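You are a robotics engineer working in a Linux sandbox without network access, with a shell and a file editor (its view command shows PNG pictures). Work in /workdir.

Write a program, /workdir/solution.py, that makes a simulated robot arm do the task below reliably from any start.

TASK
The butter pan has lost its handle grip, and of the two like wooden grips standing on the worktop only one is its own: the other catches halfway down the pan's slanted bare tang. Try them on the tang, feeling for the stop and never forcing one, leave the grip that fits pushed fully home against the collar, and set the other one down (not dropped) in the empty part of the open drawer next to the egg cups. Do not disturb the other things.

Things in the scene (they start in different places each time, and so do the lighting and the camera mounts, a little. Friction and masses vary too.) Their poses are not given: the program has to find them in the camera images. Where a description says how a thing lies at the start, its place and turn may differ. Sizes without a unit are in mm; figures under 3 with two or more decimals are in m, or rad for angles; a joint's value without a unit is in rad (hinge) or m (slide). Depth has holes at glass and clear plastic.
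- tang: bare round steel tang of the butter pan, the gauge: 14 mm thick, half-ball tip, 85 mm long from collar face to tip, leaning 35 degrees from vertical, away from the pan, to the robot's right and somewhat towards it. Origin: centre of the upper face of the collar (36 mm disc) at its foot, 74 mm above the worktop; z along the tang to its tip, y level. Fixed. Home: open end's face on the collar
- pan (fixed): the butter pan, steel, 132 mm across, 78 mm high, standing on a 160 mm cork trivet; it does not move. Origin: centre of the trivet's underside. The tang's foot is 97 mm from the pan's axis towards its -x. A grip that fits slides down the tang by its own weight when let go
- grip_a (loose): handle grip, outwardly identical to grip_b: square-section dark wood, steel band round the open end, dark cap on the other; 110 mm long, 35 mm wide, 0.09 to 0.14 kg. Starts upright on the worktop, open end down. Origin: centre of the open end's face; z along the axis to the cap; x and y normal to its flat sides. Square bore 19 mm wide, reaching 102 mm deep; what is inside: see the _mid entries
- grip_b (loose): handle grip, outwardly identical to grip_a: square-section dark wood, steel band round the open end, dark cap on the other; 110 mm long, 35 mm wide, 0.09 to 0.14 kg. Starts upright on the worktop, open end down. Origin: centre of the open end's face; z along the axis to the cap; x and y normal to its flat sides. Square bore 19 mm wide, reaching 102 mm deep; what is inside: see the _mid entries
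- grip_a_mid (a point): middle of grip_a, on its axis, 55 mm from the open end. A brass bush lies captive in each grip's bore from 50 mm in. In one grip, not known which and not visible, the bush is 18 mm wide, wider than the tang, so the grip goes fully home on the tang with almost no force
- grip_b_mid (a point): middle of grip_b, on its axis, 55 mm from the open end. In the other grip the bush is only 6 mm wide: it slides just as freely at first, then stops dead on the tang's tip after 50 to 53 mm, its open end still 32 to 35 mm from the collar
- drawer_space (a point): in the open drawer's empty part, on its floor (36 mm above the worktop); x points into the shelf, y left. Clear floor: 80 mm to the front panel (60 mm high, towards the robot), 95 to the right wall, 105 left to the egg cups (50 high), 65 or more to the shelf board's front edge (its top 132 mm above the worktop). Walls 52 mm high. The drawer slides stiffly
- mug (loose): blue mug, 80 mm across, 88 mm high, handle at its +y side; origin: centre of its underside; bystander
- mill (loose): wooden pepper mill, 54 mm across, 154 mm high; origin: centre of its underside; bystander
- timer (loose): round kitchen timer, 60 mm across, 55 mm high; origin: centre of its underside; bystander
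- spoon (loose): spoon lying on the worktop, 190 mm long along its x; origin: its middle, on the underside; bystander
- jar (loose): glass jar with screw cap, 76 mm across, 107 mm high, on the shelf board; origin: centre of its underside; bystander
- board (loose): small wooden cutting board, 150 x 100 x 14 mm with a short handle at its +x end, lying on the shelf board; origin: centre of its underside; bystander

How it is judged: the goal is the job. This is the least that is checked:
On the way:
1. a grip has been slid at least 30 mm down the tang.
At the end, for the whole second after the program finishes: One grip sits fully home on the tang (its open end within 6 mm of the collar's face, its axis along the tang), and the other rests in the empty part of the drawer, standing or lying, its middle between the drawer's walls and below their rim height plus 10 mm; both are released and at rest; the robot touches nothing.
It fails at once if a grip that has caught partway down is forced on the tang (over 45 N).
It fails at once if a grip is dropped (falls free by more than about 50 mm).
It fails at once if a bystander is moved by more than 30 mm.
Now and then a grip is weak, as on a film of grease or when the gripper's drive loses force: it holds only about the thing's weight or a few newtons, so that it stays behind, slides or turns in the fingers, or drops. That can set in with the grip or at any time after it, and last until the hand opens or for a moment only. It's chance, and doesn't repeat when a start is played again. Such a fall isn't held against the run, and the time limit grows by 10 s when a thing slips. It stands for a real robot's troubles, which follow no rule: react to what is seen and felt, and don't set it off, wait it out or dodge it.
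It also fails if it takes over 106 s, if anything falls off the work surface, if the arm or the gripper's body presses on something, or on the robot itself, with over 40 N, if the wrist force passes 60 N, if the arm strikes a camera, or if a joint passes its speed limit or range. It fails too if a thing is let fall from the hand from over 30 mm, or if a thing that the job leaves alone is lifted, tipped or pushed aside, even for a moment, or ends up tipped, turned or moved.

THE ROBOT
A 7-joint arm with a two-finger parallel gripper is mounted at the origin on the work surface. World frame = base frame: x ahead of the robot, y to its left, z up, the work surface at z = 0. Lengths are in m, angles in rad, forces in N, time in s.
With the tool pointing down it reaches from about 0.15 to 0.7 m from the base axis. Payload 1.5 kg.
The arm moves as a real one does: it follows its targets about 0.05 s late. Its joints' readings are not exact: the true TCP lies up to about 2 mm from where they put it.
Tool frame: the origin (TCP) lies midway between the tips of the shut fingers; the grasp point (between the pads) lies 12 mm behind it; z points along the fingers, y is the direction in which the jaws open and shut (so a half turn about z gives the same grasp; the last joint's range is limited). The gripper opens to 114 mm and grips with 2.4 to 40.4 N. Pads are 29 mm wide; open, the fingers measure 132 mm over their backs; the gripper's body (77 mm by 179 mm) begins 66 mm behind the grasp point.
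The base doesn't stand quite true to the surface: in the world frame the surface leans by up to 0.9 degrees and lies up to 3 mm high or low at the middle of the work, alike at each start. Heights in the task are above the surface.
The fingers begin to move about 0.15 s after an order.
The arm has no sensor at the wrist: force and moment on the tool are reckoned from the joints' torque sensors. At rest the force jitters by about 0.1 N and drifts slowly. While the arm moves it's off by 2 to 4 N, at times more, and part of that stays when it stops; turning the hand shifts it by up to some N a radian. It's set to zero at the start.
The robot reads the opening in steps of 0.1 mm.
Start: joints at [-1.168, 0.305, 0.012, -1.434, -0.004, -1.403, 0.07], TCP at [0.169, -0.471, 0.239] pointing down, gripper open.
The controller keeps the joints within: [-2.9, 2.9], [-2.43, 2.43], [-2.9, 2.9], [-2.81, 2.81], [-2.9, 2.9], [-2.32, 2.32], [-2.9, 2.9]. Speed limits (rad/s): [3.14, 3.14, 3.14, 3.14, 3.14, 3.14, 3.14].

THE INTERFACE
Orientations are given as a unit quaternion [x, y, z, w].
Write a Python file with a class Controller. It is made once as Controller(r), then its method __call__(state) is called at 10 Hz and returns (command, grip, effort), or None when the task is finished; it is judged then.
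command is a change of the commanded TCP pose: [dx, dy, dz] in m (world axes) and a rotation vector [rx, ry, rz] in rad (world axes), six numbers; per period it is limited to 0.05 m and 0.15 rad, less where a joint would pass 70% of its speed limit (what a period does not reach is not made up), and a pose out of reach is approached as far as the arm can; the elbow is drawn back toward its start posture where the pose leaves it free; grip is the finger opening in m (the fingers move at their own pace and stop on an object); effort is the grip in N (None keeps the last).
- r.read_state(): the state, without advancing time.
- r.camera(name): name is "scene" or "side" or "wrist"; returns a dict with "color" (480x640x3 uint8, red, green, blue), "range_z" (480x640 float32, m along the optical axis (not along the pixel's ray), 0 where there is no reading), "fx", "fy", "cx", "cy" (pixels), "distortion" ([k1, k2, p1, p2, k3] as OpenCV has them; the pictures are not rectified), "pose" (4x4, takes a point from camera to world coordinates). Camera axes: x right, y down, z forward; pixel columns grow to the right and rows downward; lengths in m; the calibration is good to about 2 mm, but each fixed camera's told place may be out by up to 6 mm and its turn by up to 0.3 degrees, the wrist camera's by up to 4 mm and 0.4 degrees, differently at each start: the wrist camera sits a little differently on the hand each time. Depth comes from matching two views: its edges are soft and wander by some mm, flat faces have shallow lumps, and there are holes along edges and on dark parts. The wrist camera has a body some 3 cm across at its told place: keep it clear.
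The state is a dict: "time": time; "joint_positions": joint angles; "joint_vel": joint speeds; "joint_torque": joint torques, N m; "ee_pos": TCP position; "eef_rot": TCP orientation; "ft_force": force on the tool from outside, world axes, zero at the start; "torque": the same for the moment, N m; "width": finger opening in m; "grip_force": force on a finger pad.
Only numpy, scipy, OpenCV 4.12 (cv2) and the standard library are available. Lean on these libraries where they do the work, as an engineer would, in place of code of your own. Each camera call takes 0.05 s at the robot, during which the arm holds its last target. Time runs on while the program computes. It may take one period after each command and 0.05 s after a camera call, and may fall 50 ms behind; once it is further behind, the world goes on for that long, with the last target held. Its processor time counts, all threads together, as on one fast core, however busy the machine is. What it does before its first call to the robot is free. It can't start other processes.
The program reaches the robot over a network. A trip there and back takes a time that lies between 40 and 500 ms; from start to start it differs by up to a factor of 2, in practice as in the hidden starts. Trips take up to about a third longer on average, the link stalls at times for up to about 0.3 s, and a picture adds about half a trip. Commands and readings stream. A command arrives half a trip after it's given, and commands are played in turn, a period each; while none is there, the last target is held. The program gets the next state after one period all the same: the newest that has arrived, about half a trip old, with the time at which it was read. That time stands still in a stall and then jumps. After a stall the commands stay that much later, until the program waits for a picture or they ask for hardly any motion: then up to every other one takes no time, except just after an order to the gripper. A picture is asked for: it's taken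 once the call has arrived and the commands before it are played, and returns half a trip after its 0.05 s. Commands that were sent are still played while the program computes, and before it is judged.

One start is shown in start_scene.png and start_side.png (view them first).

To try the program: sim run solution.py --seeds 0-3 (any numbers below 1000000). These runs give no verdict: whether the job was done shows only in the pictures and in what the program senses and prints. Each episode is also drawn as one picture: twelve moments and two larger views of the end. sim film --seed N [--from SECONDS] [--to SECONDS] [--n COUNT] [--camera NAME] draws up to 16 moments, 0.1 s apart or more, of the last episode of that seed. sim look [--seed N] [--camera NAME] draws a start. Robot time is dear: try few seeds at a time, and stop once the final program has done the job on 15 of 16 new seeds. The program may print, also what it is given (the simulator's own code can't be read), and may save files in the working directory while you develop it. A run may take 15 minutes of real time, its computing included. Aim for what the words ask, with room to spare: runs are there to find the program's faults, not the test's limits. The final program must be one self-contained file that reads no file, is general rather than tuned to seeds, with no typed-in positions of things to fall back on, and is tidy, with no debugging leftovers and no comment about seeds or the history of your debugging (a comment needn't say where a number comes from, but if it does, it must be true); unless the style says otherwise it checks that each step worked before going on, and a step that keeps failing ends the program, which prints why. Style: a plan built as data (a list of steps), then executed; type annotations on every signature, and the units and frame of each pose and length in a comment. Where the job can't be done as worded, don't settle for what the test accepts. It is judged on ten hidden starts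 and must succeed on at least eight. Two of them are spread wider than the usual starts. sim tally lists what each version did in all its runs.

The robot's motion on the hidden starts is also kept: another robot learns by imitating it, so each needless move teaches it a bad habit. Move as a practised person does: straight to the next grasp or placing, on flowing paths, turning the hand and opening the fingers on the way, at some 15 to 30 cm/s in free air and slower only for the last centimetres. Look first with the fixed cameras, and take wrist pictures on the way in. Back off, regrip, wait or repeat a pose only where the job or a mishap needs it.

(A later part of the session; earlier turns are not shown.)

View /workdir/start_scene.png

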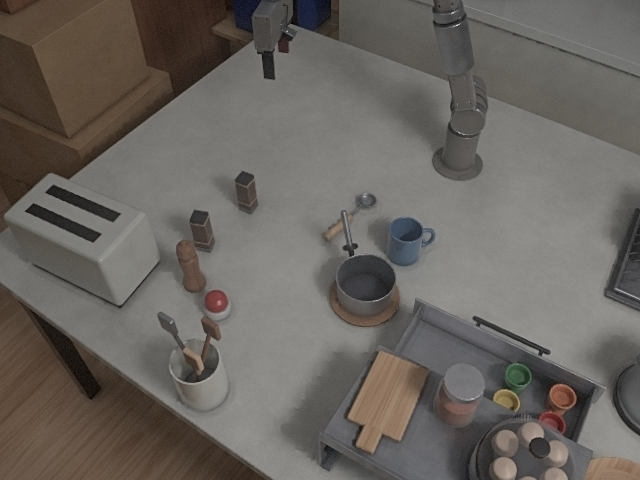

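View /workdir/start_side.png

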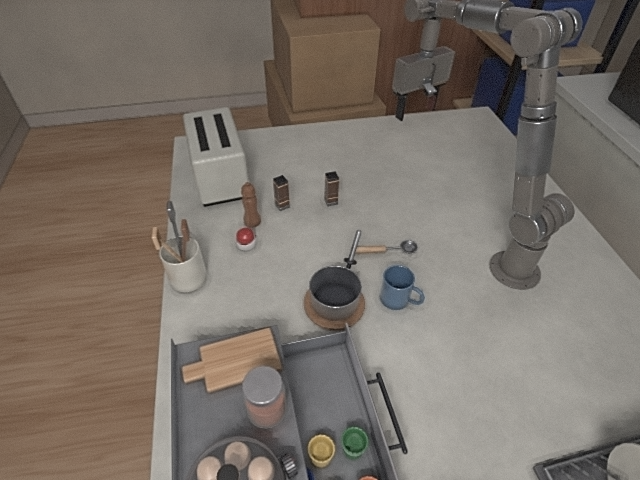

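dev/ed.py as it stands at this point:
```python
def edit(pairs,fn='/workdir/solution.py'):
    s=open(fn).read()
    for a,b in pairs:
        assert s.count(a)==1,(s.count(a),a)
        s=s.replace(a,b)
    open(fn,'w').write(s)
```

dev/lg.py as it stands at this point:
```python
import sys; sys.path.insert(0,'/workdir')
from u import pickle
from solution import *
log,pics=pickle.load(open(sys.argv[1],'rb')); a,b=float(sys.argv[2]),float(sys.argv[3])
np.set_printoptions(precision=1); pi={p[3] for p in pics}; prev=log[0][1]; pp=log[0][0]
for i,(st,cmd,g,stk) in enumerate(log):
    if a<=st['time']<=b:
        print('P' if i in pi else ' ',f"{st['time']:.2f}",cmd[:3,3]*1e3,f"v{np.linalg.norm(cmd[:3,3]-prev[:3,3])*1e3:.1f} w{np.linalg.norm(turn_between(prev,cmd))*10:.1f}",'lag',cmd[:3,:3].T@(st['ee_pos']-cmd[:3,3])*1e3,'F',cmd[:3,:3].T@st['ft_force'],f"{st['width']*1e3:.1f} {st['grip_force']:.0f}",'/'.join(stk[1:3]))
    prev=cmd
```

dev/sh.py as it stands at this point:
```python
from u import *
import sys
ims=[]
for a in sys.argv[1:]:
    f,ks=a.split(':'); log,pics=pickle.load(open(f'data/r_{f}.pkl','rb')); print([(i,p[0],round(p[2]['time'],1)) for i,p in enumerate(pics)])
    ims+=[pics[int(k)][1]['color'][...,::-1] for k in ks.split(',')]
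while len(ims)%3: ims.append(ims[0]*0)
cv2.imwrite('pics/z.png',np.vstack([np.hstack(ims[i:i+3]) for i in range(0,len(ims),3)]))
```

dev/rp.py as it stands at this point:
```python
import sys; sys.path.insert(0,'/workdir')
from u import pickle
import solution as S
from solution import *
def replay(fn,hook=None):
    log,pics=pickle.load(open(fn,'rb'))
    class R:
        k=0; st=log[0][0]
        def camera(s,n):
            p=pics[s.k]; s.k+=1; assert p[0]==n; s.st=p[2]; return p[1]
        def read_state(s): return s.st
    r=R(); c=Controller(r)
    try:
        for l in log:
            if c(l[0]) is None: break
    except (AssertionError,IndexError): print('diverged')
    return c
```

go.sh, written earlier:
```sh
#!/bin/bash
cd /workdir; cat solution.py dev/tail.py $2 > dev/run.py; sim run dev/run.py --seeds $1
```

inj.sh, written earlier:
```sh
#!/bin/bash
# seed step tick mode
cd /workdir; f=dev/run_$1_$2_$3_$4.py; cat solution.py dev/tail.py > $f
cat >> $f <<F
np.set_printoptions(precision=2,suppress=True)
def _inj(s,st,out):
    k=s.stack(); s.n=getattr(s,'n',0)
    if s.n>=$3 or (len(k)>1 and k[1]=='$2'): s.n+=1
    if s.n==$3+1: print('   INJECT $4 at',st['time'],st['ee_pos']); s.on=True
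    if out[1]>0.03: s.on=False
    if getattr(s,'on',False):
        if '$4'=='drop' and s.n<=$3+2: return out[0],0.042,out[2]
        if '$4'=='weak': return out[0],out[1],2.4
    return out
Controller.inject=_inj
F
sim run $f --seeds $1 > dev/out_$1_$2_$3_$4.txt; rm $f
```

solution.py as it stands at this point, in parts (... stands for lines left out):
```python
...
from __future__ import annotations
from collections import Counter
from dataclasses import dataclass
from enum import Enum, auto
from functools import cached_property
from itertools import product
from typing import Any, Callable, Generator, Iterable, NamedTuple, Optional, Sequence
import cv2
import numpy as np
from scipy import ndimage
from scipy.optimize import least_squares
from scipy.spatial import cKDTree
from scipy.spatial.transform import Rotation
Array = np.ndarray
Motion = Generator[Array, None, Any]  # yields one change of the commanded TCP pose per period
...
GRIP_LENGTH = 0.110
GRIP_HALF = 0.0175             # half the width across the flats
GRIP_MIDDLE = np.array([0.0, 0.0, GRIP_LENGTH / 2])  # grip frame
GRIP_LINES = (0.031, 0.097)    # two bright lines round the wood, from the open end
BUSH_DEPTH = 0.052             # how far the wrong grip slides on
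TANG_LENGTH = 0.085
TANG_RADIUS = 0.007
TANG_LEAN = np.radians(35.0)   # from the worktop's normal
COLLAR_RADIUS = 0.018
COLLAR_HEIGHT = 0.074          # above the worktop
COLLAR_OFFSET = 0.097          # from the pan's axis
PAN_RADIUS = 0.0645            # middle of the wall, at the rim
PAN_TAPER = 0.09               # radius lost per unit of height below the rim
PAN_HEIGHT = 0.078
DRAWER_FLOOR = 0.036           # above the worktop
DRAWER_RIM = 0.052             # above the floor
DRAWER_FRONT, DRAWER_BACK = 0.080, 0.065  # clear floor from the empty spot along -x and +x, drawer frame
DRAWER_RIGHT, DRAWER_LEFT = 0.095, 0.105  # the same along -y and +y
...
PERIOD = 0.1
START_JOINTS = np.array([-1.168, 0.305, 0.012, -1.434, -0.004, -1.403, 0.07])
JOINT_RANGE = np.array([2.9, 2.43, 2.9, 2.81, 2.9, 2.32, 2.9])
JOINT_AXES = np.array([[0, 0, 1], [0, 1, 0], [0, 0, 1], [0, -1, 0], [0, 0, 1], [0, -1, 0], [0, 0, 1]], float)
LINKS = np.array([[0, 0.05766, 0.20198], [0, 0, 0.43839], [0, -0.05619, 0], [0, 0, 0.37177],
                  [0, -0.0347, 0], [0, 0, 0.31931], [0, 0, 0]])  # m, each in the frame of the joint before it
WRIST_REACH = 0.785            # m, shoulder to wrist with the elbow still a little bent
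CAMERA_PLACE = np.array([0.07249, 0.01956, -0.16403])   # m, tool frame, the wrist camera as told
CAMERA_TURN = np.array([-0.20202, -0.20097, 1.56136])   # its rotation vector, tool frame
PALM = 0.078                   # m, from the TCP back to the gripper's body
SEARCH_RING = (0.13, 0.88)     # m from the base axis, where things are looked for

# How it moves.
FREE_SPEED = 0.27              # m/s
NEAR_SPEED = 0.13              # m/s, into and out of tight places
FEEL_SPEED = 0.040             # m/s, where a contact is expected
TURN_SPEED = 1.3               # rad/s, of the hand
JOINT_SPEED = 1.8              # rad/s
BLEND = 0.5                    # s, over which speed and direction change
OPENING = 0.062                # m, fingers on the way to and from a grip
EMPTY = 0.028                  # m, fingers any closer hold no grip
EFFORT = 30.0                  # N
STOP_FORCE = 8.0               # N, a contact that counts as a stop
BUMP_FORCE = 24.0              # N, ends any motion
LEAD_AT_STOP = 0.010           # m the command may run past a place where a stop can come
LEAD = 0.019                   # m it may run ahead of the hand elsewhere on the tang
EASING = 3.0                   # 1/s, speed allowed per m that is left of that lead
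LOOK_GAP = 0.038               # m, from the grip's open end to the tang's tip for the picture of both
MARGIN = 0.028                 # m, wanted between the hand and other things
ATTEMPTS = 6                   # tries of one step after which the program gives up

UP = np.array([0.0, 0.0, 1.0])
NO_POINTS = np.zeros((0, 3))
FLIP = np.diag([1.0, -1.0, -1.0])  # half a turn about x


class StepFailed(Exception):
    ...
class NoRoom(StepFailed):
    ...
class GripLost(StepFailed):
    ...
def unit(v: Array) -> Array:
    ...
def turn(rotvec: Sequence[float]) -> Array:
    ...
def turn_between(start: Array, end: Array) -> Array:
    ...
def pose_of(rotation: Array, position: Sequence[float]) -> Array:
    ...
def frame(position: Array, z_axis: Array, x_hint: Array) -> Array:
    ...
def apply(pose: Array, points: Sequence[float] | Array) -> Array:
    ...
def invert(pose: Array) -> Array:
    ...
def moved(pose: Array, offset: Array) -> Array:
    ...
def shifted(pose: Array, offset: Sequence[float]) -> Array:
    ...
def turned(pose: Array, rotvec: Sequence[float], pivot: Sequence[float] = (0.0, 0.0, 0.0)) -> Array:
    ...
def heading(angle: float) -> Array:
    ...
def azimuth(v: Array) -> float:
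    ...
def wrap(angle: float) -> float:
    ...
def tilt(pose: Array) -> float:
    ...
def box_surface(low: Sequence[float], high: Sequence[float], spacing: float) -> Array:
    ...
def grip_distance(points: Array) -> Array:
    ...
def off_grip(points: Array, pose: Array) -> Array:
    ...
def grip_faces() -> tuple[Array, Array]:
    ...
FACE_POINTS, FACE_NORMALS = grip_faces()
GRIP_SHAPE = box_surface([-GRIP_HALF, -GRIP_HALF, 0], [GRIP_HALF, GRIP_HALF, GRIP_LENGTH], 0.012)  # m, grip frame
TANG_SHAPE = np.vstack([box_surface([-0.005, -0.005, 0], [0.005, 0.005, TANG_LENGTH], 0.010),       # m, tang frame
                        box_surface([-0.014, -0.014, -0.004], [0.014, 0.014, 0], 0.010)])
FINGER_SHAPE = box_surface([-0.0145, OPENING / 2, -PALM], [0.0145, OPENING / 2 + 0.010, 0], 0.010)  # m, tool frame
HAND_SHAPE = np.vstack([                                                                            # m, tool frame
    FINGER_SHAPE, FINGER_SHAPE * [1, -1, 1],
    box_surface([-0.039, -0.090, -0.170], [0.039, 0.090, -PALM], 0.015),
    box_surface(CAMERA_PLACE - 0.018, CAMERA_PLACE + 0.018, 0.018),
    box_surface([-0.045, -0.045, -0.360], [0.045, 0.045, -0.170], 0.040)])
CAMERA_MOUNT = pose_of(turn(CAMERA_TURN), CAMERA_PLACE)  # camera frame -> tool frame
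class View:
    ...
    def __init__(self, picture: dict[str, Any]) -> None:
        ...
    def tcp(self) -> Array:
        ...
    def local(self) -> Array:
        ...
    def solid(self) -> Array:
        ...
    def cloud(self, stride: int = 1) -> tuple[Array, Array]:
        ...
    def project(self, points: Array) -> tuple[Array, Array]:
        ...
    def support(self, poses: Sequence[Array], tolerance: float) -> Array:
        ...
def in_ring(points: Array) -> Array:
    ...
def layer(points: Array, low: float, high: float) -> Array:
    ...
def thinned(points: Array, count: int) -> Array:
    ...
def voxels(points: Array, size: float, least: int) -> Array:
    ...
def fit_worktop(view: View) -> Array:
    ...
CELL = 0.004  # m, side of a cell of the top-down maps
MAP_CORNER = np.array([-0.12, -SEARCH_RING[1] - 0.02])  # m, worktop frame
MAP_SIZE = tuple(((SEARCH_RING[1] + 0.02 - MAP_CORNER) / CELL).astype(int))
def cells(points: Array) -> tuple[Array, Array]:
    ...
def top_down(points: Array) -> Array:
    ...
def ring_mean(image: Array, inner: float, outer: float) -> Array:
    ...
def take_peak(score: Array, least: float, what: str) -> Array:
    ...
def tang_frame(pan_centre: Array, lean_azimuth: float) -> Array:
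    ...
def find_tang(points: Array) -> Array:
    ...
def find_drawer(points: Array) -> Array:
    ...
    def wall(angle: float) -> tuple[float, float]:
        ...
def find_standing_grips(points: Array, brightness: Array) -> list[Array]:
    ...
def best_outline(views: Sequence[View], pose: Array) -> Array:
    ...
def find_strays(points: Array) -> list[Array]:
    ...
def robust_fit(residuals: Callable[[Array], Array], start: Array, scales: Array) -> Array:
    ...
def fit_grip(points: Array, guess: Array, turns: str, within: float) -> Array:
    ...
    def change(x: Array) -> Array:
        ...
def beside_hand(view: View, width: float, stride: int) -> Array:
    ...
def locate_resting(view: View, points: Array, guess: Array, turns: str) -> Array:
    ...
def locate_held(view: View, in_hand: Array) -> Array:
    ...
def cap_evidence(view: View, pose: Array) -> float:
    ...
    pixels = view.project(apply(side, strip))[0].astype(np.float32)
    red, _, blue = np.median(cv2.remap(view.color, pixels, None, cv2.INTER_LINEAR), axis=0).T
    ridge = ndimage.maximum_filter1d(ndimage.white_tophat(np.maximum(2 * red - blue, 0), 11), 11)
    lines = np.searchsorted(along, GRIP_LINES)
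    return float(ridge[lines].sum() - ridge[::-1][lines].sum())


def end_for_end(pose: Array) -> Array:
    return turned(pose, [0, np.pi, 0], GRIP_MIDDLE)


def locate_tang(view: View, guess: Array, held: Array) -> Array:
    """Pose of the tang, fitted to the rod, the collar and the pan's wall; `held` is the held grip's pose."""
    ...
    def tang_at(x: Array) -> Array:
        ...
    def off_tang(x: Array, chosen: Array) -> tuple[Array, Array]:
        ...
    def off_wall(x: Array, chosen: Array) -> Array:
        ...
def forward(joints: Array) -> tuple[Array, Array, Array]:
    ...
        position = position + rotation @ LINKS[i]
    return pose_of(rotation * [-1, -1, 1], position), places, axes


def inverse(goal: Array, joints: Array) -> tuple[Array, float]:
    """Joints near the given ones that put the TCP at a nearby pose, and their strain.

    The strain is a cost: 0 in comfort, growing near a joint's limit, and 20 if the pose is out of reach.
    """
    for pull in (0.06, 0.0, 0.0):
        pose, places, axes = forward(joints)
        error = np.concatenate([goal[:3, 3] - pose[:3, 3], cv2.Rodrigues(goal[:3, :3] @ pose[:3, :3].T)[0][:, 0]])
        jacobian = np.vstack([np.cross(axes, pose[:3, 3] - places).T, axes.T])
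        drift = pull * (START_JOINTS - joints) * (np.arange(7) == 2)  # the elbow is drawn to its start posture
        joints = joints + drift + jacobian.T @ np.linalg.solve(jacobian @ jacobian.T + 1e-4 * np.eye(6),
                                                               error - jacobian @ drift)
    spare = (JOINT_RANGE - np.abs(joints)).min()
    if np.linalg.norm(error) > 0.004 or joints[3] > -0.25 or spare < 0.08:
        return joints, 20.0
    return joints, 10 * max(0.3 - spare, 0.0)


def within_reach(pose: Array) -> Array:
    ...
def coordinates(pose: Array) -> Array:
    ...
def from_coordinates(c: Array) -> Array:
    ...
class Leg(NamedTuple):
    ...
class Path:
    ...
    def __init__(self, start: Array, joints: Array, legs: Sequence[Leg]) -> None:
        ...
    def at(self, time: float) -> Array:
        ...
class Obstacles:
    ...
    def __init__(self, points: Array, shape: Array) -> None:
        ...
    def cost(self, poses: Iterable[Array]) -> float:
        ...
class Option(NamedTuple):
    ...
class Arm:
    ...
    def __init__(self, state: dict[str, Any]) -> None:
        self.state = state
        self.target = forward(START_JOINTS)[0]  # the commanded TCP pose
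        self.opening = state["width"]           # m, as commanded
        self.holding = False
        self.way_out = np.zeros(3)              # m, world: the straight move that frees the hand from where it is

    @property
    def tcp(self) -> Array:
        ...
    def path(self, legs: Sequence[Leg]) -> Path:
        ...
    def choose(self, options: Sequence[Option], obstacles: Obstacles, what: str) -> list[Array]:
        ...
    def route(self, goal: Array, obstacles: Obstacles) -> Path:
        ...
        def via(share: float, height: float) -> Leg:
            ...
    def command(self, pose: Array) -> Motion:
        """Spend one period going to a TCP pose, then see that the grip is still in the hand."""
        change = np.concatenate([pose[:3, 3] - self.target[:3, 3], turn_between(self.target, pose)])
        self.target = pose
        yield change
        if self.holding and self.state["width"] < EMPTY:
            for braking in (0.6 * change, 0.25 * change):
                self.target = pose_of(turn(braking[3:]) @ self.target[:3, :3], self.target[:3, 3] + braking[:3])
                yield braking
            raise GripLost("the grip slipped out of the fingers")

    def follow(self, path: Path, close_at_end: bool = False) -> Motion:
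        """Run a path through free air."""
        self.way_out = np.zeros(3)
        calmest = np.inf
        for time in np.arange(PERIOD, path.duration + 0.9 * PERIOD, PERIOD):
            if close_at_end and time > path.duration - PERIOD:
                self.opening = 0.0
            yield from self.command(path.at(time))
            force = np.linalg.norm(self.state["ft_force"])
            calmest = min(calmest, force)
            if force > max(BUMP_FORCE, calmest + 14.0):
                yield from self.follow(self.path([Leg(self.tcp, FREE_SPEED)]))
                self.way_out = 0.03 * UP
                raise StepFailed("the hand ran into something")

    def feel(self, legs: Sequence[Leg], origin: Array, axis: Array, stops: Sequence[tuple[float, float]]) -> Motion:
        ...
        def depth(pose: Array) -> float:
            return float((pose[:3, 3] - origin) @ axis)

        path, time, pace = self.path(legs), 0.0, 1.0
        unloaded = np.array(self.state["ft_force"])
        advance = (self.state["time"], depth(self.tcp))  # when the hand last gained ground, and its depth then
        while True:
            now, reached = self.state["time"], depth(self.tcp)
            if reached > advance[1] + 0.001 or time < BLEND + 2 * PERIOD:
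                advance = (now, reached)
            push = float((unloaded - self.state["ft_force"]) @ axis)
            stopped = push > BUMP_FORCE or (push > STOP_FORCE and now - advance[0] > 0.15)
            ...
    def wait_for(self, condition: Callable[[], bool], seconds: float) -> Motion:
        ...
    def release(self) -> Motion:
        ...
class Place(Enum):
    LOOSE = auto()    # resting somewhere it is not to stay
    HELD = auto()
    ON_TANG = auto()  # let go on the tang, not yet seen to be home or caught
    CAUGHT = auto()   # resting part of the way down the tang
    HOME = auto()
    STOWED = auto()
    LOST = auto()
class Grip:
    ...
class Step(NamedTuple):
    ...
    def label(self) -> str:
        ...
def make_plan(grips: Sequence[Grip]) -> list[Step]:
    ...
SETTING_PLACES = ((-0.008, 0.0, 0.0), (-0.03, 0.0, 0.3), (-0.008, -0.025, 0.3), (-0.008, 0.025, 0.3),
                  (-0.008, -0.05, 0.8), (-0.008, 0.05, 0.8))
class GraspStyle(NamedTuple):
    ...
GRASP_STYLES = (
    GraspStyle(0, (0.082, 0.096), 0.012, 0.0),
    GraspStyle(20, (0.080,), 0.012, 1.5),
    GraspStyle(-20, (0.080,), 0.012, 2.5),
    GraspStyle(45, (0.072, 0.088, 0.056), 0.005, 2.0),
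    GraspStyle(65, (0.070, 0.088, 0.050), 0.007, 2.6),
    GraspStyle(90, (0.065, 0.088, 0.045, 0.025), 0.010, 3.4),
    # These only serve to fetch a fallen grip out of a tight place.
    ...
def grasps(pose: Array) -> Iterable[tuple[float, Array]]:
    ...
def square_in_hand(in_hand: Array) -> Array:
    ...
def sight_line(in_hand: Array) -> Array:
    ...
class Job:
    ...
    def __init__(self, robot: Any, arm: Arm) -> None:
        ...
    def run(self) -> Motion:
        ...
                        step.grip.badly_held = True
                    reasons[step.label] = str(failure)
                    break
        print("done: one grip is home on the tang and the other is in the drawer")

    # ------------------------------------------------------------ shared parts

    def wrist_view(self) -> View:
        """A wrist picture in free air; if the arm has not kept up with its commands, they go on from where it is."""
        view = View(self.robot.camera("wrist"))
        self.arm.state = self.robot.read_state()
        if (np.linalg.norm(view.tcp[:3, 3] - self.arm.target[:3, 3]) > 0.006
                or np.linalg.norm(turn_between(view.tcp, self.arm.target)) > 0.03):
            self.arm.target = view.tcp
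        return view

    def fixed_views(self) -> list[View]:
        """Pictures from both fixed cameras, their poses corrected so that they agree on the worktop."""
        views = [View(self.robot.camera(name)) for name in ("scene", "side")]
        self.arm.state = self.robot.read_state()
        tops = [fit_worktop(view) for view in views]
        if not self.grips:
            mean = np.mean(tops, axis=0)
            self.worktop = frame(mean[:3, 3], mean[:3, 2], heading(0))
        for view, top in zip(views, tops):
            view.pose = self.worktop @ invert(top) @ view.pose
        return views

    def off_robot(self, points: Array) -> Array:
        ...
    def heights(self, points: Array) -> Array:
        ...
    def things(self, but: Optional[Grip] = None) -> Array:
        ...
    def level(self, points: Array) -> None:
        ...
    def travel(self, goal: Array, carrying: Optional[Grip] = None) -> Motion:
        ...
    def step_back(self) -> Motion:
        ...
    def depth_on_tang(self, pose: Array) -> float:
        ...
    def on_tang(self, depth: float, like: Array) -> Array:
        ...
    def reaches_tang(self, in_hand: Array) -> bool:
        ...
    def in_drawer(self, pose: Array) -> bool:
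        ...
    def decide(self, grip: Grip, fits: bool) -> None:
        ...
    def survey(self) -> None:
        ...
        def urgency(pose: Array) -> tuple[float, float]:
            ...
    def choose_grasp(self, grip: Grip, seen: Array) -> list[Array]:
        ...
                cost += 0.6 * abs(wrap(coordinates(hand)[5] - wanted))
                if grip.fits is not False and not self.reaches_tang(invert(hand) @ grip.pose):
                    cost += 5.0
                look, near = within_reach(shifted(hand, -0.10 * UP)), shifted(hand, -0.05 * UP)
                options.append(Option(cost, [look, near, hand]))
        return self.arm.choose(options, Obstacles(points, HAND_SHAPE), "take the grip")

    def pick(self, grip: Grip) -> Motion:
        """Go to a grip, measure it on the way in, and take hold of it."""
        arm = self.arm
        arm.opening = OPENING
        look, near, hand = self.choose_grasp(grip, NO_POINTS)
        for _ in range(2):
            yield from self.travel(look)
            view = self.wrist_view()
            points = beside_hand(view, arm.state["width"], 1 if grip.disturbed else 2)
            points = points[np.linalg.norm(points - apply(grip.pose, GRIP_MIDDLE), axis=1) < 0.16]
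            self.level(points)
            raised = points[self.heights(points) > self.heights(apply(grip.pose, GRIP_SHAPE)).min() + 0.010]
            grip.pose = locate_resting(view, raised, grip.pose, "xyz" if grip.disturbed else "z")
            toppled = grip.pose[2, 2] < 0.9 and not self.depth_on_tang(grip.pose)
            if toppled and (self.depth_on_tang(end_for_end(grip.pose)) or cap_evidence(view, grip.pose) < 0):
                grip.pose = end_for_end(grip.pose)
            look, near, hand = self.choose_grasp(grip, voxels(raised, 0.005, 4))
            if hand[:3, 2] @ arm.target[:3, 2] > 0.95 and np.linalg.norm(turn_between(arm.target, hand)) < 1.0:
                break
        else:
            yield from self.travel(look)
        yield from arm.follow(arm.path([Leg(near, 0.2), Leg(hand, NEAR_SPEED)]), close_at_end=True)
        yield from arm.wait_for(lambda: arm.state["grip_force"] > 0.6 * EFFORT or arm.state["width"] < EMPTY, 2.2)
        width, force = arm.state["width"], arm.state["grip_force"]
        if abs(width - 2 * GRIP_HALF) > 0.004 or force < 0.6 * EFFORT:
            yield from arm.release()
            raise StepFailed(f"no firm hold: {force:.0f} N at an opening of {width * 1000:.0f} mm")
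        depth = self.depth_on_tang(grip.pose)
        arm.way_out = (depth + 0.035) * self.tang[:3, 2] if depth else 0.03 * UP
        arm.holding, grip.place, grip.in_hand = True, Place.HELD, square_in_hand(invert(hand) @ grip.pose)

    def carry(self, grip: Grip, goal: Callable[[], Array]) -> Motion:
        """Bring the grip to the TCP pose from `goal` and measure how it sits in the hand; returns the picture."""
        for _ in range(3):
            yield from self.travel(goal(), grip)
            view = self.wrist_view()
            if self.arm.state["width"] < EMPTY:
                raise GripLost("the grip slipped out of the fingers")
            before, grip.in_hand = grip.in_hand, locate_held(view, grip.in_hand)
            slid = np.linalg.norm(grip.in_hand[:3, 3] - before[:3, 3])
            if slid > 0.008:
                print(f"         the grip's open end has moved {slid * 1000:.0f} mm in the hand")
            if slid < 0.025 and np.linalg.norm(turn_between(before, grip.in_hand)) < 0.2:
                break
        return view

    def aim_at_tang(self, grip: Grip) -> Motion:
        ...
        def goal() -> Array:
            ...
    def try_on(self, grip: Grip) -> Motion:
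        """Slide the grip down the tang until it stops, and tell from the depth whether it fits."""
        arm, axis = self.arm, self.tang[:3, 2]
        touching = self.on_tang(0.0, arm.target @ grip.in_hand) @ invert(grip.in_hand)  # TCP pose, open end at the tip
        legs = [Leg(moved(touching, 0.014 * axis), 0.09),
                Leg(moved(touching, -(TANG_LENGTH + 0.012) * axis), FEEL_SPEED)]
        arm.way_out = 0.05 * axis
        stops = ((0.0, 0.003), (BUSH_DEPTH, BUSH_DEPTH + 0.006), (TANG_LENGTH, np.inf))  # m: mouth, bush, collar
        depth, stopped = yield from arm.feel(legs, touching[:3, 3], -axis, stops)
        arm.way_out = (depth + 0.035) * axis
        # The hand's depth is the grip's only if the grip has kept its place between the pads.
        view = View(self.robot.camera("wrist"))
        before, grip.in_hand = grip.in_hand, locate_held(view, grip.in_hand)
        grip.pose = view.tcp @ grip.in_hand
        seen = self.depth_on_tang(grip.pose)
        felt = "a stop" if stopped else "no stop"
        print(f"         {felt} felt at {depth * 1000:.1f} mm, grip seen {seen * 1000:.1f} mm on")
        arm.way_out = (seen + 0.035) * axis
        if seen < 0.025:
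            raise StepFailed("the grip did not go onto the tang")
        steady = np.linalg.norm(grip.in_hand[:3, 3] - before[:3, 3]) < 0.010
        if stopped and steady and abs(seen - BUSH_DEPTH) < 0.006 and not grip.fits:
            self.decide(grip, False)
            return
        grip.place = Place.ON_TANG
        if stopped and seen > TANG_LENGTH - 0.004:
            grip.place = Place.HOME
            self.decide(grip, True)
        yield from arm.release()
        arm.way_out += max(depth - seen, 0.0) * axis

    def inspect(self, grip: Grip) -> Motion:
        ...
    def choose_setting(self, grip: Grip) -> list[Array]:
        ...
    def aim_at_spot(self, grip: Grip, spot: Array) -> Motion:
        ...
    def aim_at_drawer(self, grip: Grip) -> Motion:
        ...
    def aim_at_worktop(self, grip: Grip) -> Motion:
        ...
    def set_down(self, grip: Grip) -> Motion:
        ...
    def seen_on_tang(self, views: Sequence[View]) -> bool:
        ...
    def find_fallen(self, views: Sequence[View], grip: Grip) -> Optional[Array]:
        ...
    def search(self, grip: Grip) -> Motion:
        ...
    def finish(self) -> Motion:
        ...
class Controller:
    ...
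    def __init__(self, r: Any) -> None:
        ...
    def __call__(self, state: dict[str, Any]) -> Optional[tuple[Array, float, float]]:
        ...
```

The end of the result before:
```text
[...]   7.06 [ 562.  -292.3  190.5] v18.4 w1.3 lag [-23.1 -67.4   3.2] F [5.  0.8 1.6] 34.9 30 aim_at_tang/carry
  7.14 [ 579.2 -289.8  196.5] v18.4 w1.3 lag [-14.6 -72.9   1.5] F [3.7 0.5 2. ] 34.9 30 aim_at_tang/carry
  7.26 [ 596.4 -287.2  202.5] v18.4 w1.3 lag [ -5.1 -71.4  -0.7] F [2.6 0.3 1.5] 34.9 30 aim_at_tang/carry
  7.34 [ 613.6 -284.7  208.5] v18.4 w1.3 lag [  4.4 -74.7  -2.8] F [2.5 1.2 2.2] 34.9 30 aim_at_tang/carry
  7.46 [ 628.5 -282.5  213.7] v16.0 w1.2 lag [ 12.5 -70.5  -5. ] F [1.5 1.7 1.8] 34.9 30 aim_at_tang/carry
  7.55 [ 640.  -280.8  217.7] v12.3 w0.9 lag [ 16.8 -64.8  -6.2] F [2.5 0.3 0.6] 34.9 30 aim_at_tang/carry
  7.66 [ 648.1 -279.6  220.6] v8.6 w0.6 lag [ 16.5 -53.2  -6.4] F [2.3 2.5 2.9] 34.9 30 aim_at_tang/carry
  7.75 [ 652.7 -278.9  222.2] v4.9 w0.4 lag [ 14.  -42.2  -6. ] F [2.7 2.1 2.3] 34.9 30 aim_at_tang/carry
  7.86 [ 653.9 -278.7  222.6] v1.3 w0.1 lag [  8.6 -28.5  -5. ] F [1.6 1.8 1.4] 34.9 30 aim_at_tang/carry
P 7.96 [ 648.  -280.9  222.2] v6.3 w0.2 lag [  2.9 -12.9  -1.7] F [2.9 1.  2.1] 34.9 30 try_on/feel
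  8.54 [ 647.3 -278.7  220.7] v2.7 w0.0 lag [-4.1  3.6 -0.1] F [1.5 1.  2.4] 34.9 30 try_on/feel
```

```bash
cd /workdir; cat > dev/e12.py <<'E'
from ed import edit
s=open('/workdir/solution.py').read()
a=s.index("    def wrist_view("); b=s.index("    def fixed_views(")
s=s[:a]+'''    def wrist_view(self) -> Motion:
        """Returns a wrist picture taken in free air.

        If the arm may have dropped part of a command, it settles first, and commands go on from where it then is.
        """
        arm = self.arm
        if not arm.in_doubt:
            view = View(self.robot.camera("wrist"))
            arm.in_doubt = np.linalg.norm(view.tcp[:3, 3] - arm.target[:3, 3]) > 0.018
        if arm.in_doubt:
            for _ in range(round(SETTLING / PERIOD)):
                yield from arm.command(arm.target)
            view = View(self.robot.camera("wrist"))
            arm.target, arm.in_doubt = view.tcp, False
        arm.state = self.robot.read_state()
        return view

'''+s[b:]
s=s.replace("view = self.wrist_view()","view = yield from self.wrist_view()")
open('/workdir/solution.py','w').write(s)
edit([
("JOINT_SPEED = 1.8              # rad/s\n","JOINT_SPEED = 1.6              # rad/s\nJOINT_SPEED_CUT = 2.0          # rad/s, a little under where the robot cuts commands short\n"),
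("OPENING = 0.062 ","SETTLING = 0.6                 # s, for the arm to come to rest on its target\nOPENING = 0.062 "),
("        self.holding = False\n        self.way_out","        self.holding = False\n        self.in_doubt = False                   # the robot's own target may differ from `target`\n        self.way_out"),
("""        yield change
""","""        yield change
        self.in_doubt |= np.abs(self.state["joint_vel"]).max() > JOINT_SPEED_CUT
"""),
("""        self.way_out = np.zeros(3)
        calmest""","""        self.way_out = np.zeros(3)
        self.in_doubt |= path.strain >= OUT_OF_REACH
        calmest"""),
("return joints, 20.0","return joints, OUT_OF_REACH"),
("and 20 if the pose is out of reach.","and OUT_OF_REACH if it cannot be held."),
("ATTEMPTS = 6 ","OUT_OF_REACH = 20.0            # the cost of a pose that the arm cannot hold\nATTEMPTS = 6 "),
("""            raise StepFailed("the grip did not go onto the tang")""","""            arm.in_doubt = True
            raise StepFailed("the grip did not go onto the tang")"""),
("stopped = push > BUMP_FORCE or (push > STOP_FORCE and now - advance[0] > 0.15)","stopped = push > (STOP_FORCE if now - advance[0] > 0.15 else 1.8 * STOP_FORCE)"),
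("BUMP_FORCE = 24.0              # N, ends any motion","BUMP_FORCE = 24.0              # N, ends a motion through free air"),
])
E
python3 dev/e12.py; rm data/r_*; dev/go.sh 107 | tee dev/o.txt; python3 dev/lg.py $(grep -o '/workdir/data/r_.*pkl' dev/o.txt) 9.5 12 | awk 'NR%2==0'; dev/inj.sh 2 aim_at_drawer 12 drop; cut -c1-150 dev/out_2_aim_at_drawer_12_drop.txt
```

```text
seed 107: ran (37.24 s, 2.75 s of it while the program computed)
  peaks (forces smoothed over 0.04 s; joint_speed as a share of its limit): {'wrist_N': 15.63, 'joint_speed': 0.38}
  printed:
      0.0 s  survey
      0.6 s  pick grip 1
               # locate_resting [ 287.2 -334.9   -5.4] d [-10.8  -0.9  -1.6] rot [ 0.   0.  -2.8] sup 1.00
      5.0 s  aim_at_tang grip 1
               # locate_held [22.5  0.5 67.1] ang 17.0 sup 1.00
               # locate_tang tip [ 648.6 -206.2  140.7] d [-8.   1.1 -1. ] az -102.6 was -102.1
      8.4 s  try_on grip 1
               # locate_held [22.6  0.2 67. ] ang 17.1 sup 1.00
             a stop felt at 53.6 mm, grip seen 53.2 mm on
             grip 1 catches
     12.4 s  aim_at_drawer grip 1
               # locate_held [22.5  0.4 67. ] ang 17.0 sup 1.00
     17.0 s  set_down grip 1
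     19.3 s  pick grip 2
               # locate_resting [ 477.9 -426.2   -6.5] d [-4.1 -8.2 -2.5] rot [-0.  -0.   0.7] sup 1.00
     25.4 s  aim_at_tang grip 2
               # locate_held [26.1  0.6 62.4] ang 20.5 sup 0.94
               # locate_tang tip [ 648.4 -206.1  140.7] d [-0.2  0.1  0. ] az -102.9 was -102.6
     27.7 s  try_on grip 2
               # locate_held [26.6  0.6 62.2] ang 20.9 sup 0.95
             a stop felt at 85.4 mm, grip seen 85.3 mm on
             grip 2 fits
     34.1 s  finish
    done: one grip is home on the tang and the other is in the drawer
    /workdir/data/r_535367777.pkl
seed 107 drawn, picture: /workdir/pics/film_43_107.png
1 run
  9.64 [ 640.7 -246.9  195.8] v3.5 w0.0 lag [ -6.5   0.8 -12.7] F [2.5 1.2 2.5] 34.9 30 try_on/feel
  9.84 [ 641.2 -244.5  192.4] v1.7 w0.0 lag [-2.9  0.1 -9.2] F [2.8 0.9 1.6] 34.9 30 try_on/feel
  10.01 [ 641.6 -243.   190.2] v1.5 w0.0 lag [-1.8  0.1 -6.1] F [1.4 1.9 1.8] 34.9 30 try_on/feel
  10.22 [ 642.2 -240.2  186.2] v2.7 w0.0 lag [-2.1  0.  -7. ] F [1.5 1.2 1.8] 34.9 30 try_on/feel
  10.42 [ 643.1 -236.4  180.8] v3.3 w0.0 lag [ -3.4  -0.  -10.7] F [2.2 0.2 1.3] 34.9 30 try_on/feel
  10.63 [ 643.9 -232.8  175.6] v3.1 w0.0 lag [ -3.5  -0.  -11.2] F [2.2 1.  1.1] 34.9 30 try_on/feel
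  10.83 [ 644.7 -229.2  170.4] v3.3 w0.0 lag [ -3.3   0.  -10.8] F [2.6 0.9 0.7] 34.9 30 try_on/feel
  11.03 [ 645.5 -225.6  165.3] v3.2 w0.0 lag [ -3.4   0.1 -11.1] F [2.1 0.5 3. ] 34.9 30 try_on/feel
  11.24 [ 646.3 -221.9  160.1] v3.3 w0.0 lag [ -3.2   0.2 -10.9] F [1.6 1.  3.1] 34.9 30 try_on/feel
  11.43 [ 647.1 -218.6  155.3] v3.1 w0.0 lag [ -3.3   0.3 -11.4] F [1.3 1.3 1.1] 34.9 30 try_on/feel
  11.62 [ 647.7 -215.6  151. ] v2.2 w0.0 lag [ -2.8   0.6 -10.8] F [1.7 2.5 1.6] 34.9 30 try_on/feel
  11.83 [ 648.1 -214.1  148.9] v1.1 w0.0 lag [-1.9  0.9 -8.2] F [ 0.5 -0.3  0.8] 34.9 30 try_on/feel
seed 2: ran (44.21 s, 2.93 s of it while the program computed)
  peaks (forces smoothed over 0.04 s; joint_speed as a share of its limit): {'wrist_N': 20.51, 'joint_speed': 0.34}
  printed:
      0.0 s  survey
      0.7 s  pick grip 1
               # locate_resting [ 446.86 -145.79   -2.73] d [-7.13 -7.77 -0.31] rot [ 0.03  0.08 -5.82] sup 1.00
      6.3 s  aim_at_tang grip 1
               # locate_held [ 1.29  0.96 83.37] ang -0.0 sup 1.00
               # locate_tang tip [485.54 -85.97 141.97] d [-14.57   0.44  -0.16] az -97.9 was -94.3
      8.4 s  try_on grip 1
               # locate_held [ 1.34  0.7  83.29] ang -0.1 sup 0.98
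             a stop felt at 53.8 mm, grip seen 53.7 mm on
             grip 1 catches
     12.6 s  aim_at_drawer grip 1
       INJECT drop at 14.5583 [ 0.48 -0.14  0.23]
             failed: the grip slipped out of the fingers
     15.6 s  search grip 1
             found with its middle at [0.49 0.07 0.06] m
     16.4 s  pick grip 1
               # locate_resting [487.9   64.33  12.44] d [-2.57 -5.83  2.92] rot [-2.96  0.66  1.81] sup 0.83
     20.0 s  aim_at_drawer grip 1
               # locate_held [ 0.57  1.58 83.34] ang -0.1 sup 0.71
     22.6 s  set_down grip 1
     25.2 s  pick grip 2
               # locate_resting [ 510.99 -433.21   -5.04] d [ -7.01 -11.21   0.86] rot [-0.01 -0.03  2.21] sup 1.00
     31.7 s  aim_at_tang grip 2
               # locate_held [ 0.16 -0.05 69.74] ang 0.0 sup 0.98
               # locate_tang tip [485.44 -85.97 141.67] d [-0.1  -0.01 -0.3 ] az -97.9 was -97.9
     34.2 s  try_on grip 2
               # locate_held [-0.01  0.2  69.72] ang -0.0 sup 1.00
             a stop felt at 85.2 mm, grip seen 85.1 mm on
             grip 2 fits
     41.0 s  finish
    done: one grip is home on the tang and the other is in the drawer
    /workdir/data/r_614534364.pkl
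seed 2 drawn, picture: /workdir/pics/film_44_2.png
1 run
```

```bash
cd /workdir; python3 dev/sh.py 614534364:6,7,8
```

View /workdir/pics/z.png

```text
[(0, 'scene', 0.3), (1, 'side', 0.7), (2, 'wrist', 4.6), (3, 'wrist', 8.4), (4, 'wrist', 13.1), (5, 'scene', 16.0), (6, 'side', 16.4), (7, 'wrist', 18.0), (8, 'wrist', 22.6), (9, 'wrist', 29.7), (10, 'wrist', 34.2), (11, 'wrist', 40.4), (12, 'scene', 42.4), (13, 'side', 42.8)]
```

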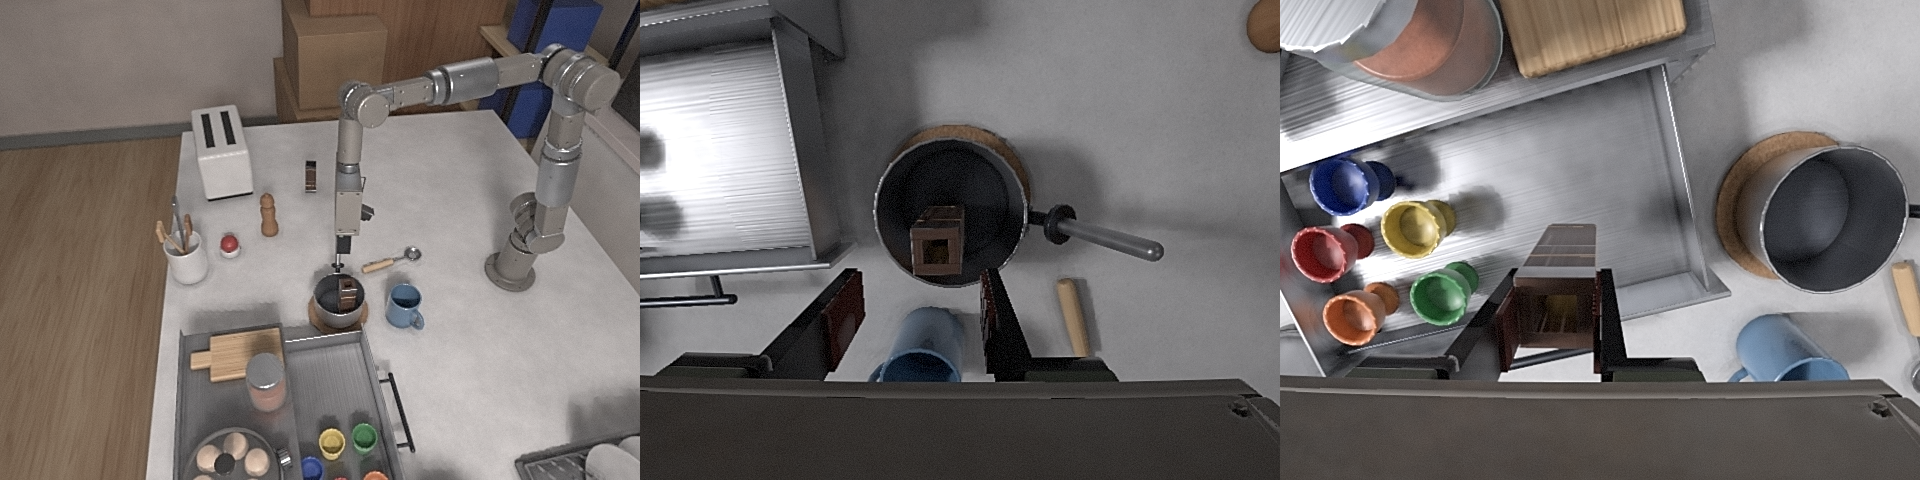

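```bash
cd /workdir; cat > dev/e13.py <<'E'
from ed import edit
edit([
("def end_for_end(",'''def shows_bore(view: View, pose: Array) -> bool:
    """Whether the end that the pose takes for the cap is in fact the open one."""
    middle = np.array([[x, y, GRIP_LENGTH] for x, y in product((-0.004, 0.0, 0.004), repeat=2)])  # m, grip frame
    pixels, depth = view.project(apply(pose, middle))
    beyond = cv2.remap(view.depth, pixels[None].astype(np.float32), None, cv2.INTER_NEAREST)[0] - depth
    return np.count_nonzero(beyond > 0.008) > 2 + np.count_nonzero(np.abs(beyond) < 0.004)


def end_for_end('''),
("""            toppled = grip.pose[2, 2] < 0.9 and not self.depth_on_tang(grip.pose)
            if toppled and (self.depth_on_tang(end_for_end(grip.pose)) or cap_evidence(view, grip.pose) < 0):
""","""            if grip.disturbed and self.ends_mistaken(view, grip):
"""),
("""    def pick(self""","""    def ends_mistaken(self, view: View, grip: Grip) -> bool:
        \"\"\"Whether a fallen grip's pose has the cap and the open end the wrong way round, where that matters.\"\"\"
        if self.depth_on_tang(grip.pose):
            return False
        if self.depth_on_tang(end_for_end(grip.pose)):
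            return True
        if grip.pose[2, 2] > 0.9:
            return grip.fits is not False and shows_bore(view, grip.pose)
        return cap_evidence(view, grip.pose) < 0

    def pick(self"""),
])
E
python3 dev/e13.py; cat > dev/t11.py <<'E'
from rp import *
np.set_printoptions(precision=2,suppress=True)
o=Job.ends_mistaken
def em(s,view,g):
    g.fits=None; r=o(s,view,g); print('mistaken',r)
    g.pose=end_for_end(g.pose); P=s.choose_grasp(g,NO_POINTS); ih=square_in_hand(invert(P[2])@g.pose); print(coordinates(P[2]),np.degrees(np.arctan2(-ih[0,2],-ih[2,2])))
    g.in_hand=ih; g.place=Place.HELD; s.spot=shifted(s.worktop,[.35,-.3,0]); h=s.choose_setting(g)[2]; print('laid',(h@ih)[:3,2]); sys.exit()
Job.ends_mistaken=em
lr=S.locate_resting
def l2(v,*a): r=lr(v,*a); print('bore',shows_bore(v,r)); return r
S.locate_resting=l2
replay('data/r_614534364.pkl')
E
python3 dev/t11.py; awk 'length>120' solution.py; sim run solution.py --seeds 200-207 | grep -v drawn
```

```text
  0.0 s  survey
  0.7 s  pick grip 1
bore False
  6.3 s  aim_at_tang grip 1
  8.4 s  try_on grip 1
         a stop felt at 53.8 mm, grip seen 53.7 mm on
         grip 1 catches
 12.6 s  aim_at_drawer grip 1
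         failed: the grip slipped out of the fingers
 15.6 s  search grip 1
         found with its middle at [0.49 0.07 0.06] m
 16.4 s  pick grip 1
bore True
mistaken True
[ 0.49  0.06  0.09 -0.79  0.03 -1.6 ] 135.0
laid [-0.97 -0.26 -0.01]
seed 200: ran (38.71 s, 2.76 s of it while the program computed)
  peaks (forces smoothed over 0.04 s; joint_speed as a share of its limit): {'wrist_N': 21.76, 'joint_speed': 0.46}
  printed:
      0.0 s  survey
      0.8 s  pick grip 1
      6.3 s  aim_at_tang grip 1
      8.6 s  try_on grip 1
             a stop felt at 53.8 mm, grip seen 53.5 mm on
             grip 1 catches
     12.7 s  aim_at_drawer grip 1
     17.3 s  set_down grip 1
     20.0 s  pick grip 2
     25.7 s  aim_at_tang grip 2
     28.0 s  try_on grip 2
             a stop felt at 85.2 mm, grip seen 85.1 mm on
             grip 2 fits
     35.4 s  finish
    done: one grip is home on the tang and the other is in the drawer
seed 201: ran (27.47 s, 1.73 s of it while the program computed)
  peaks (forces smoothed over 0.04 s; joint_speed as a share of its limit): {'wrist_N': 17.13, 'joint_speed': 0.46}
  printed:
      0.0 s  survey
      0.7 s  pick grip 1
      5.9 s  aim_at_tang grip 1
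      8.2 s  try_on grip 1
             a stop felt at 84.4 mm, grip seen 84.1 mm on
             grip 1 fits
     14.4 s  pick grip 2
     18.8 s  aim_at_drawer grip 2
     22.0 s  set_down grip 2
     24.2 s  finish
    done: one grip is home on the tang and the other is in the drawer
seed 202: ran (29.05 s, 2.11 s of it while the program computed)
  peaks (forces smoothed over 0.04 s; joint_speed as a share of its limit): {'wrist_N': 23.38, 'joint_speed': 0.51}
  printed:
      0.0 s  survey
      0.9 s  pick grip 1
      6.5 s  aim_at_tang grip 1
      8.9 s  try_on grip 1
             a stop felt at 84.9 mm, grip seen 84.8 mm on
             grip 1 fits
     15.4 s  pick grip 2
     19.8 s  aim_at_drawer grip 2
     23.6 s  set_down grip 2
     25.8 s  finish
    done: one grip is home on the tang and the other is in the drawer
seed 203: ran (37.85 s, 2.47 s of it while the program computed)
  peaks (forces smoothed over 0.04 s; joint_speed as a share of its limit): {'wrist_N': 19.52, 'joint_speed': 0.33}
  printed:
      0.0 s  survey
      0.7 s  pick grip 1
      5.8 s  aim_at_tang grip 1
      7.9 s  try_on grip 1
             a stop felt at 52.7 mm, grip seen 52.6 mm on
             grip 1 catches
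     12.2 s  aim_at_drawer grip 1
     17.1 s  set_down grip 1
     19.4 s  pick grip 2
     25.4 s  aim_at_tang grip 2
     27.4 s  try_on grip 2
             a stop felt at 84.7 mm, grip seen 84.6 mm on
             grip 2 fits
     34.5 s  finish
    done: one grip is home on the tang and the other is in the drawer
seed 204: ran (31.91 s, 2.07 s of it while the program computed)
  peaks (forces smoothed over 0.04 s; joint_speed as a share of its limit): {'wrist_N': 34.23, 'joint_speed': 0.42}
  printed:
      0.0 s  survey
      0.8 s  pick grip 1
      6.6 s  aim_at_tang grip 1
      9.0 s  try_on grip 1
             a stop felt at 84.6 mm, grip seen 84.4 mm on
             grip 1 fits
     16.9 s  pick grip 2
     22.0 s  aim_at_drawer grip 2
     25.9 s  set_down grip 2
     28.5 s  finish
    done: one grip is home on the tang and the other is in the drawer
seed 205: ran (36.87 s, 1.54 s of it while the program computed)
  peaks (forces smoothed over 0.04 s; joint_speed as a share of its limit): {'wrist_N': 19.16, 'joint_speed': 0.26}
  printed:
      0.0 s  survey
      0.7 s  pick grip 1
      5.4 s  aim_at_tang grip 1
      7.5 s  try_on grip 1
             a stop felt at 52.9 mm, grip seen 52.9 mm on
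             grip 1 catches
     11.6 s  aim_at_drawer grip 1
     15.9 s  set_down grip 1
     18.3 s  pick grip 2
     24.6 s  aim_at_tang grip 2
     27.1 s  try_on grip 2
             a stop felt at 86.8 mm, grip seen 84.5 mm on
             grip 2 fits
     33.6 s  finish
    done: one grip is home on the tang and the other is in the drawer
seed 206: ran (38.71 s, 3.09 s of it while the program computed)
  peaks (forces smoothed over 0.04 s; joint_speed as a share of its limit): {'wrist_N': 25.85, 'joint_speed': 0.34}
  printed:
      0.0 s  survey
      0.8 s  pick grip 1
      6.8 s  aim_at_tang grip 1
      8.9 s  try_on grip 1
             a stop felt at 52.0 mm, grip seen 51.9 mm on
             grip 1 catches
     13.3 s  aim_at_drawer grip 1
     18.1 s  set_down grip 1
     20.4 s  pick grip 2
     26.3 s  aim_at_tang grip 2
     28.8 s  try_on grip 2
             a stop felt at 84.1 mm, grip seen 83.9 mm on
             grip 2 fits
     35.4 s  finish
    done: one grip is home on the tang and the other is in the drawer
seed 207: ran (31.33 s, 1.84 s of it while the program computed)
  peaks (forces smoothed over 0.04 s; joint_speed as a share of its limit): {'wrist_N': 18.89, 'joint_speed': 0.47}
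  printed:
      0.0 s  survey
      1.0 s  pick grip 1
      7.1 s  aim_at_tang grip 1
     10.0 s  try_on grip 1
             a stop felt at 84.4 mm, grip seen 84.3 mm on
             grip 1 fits
     17.3 s  pick grip 2
     21.5 s  aim_at_drawer grip 2
     25.2 s  set_down grip 2
     27.8 s  finish
    done: one grip is home on the tang and the other is in the drawer
8 run
```

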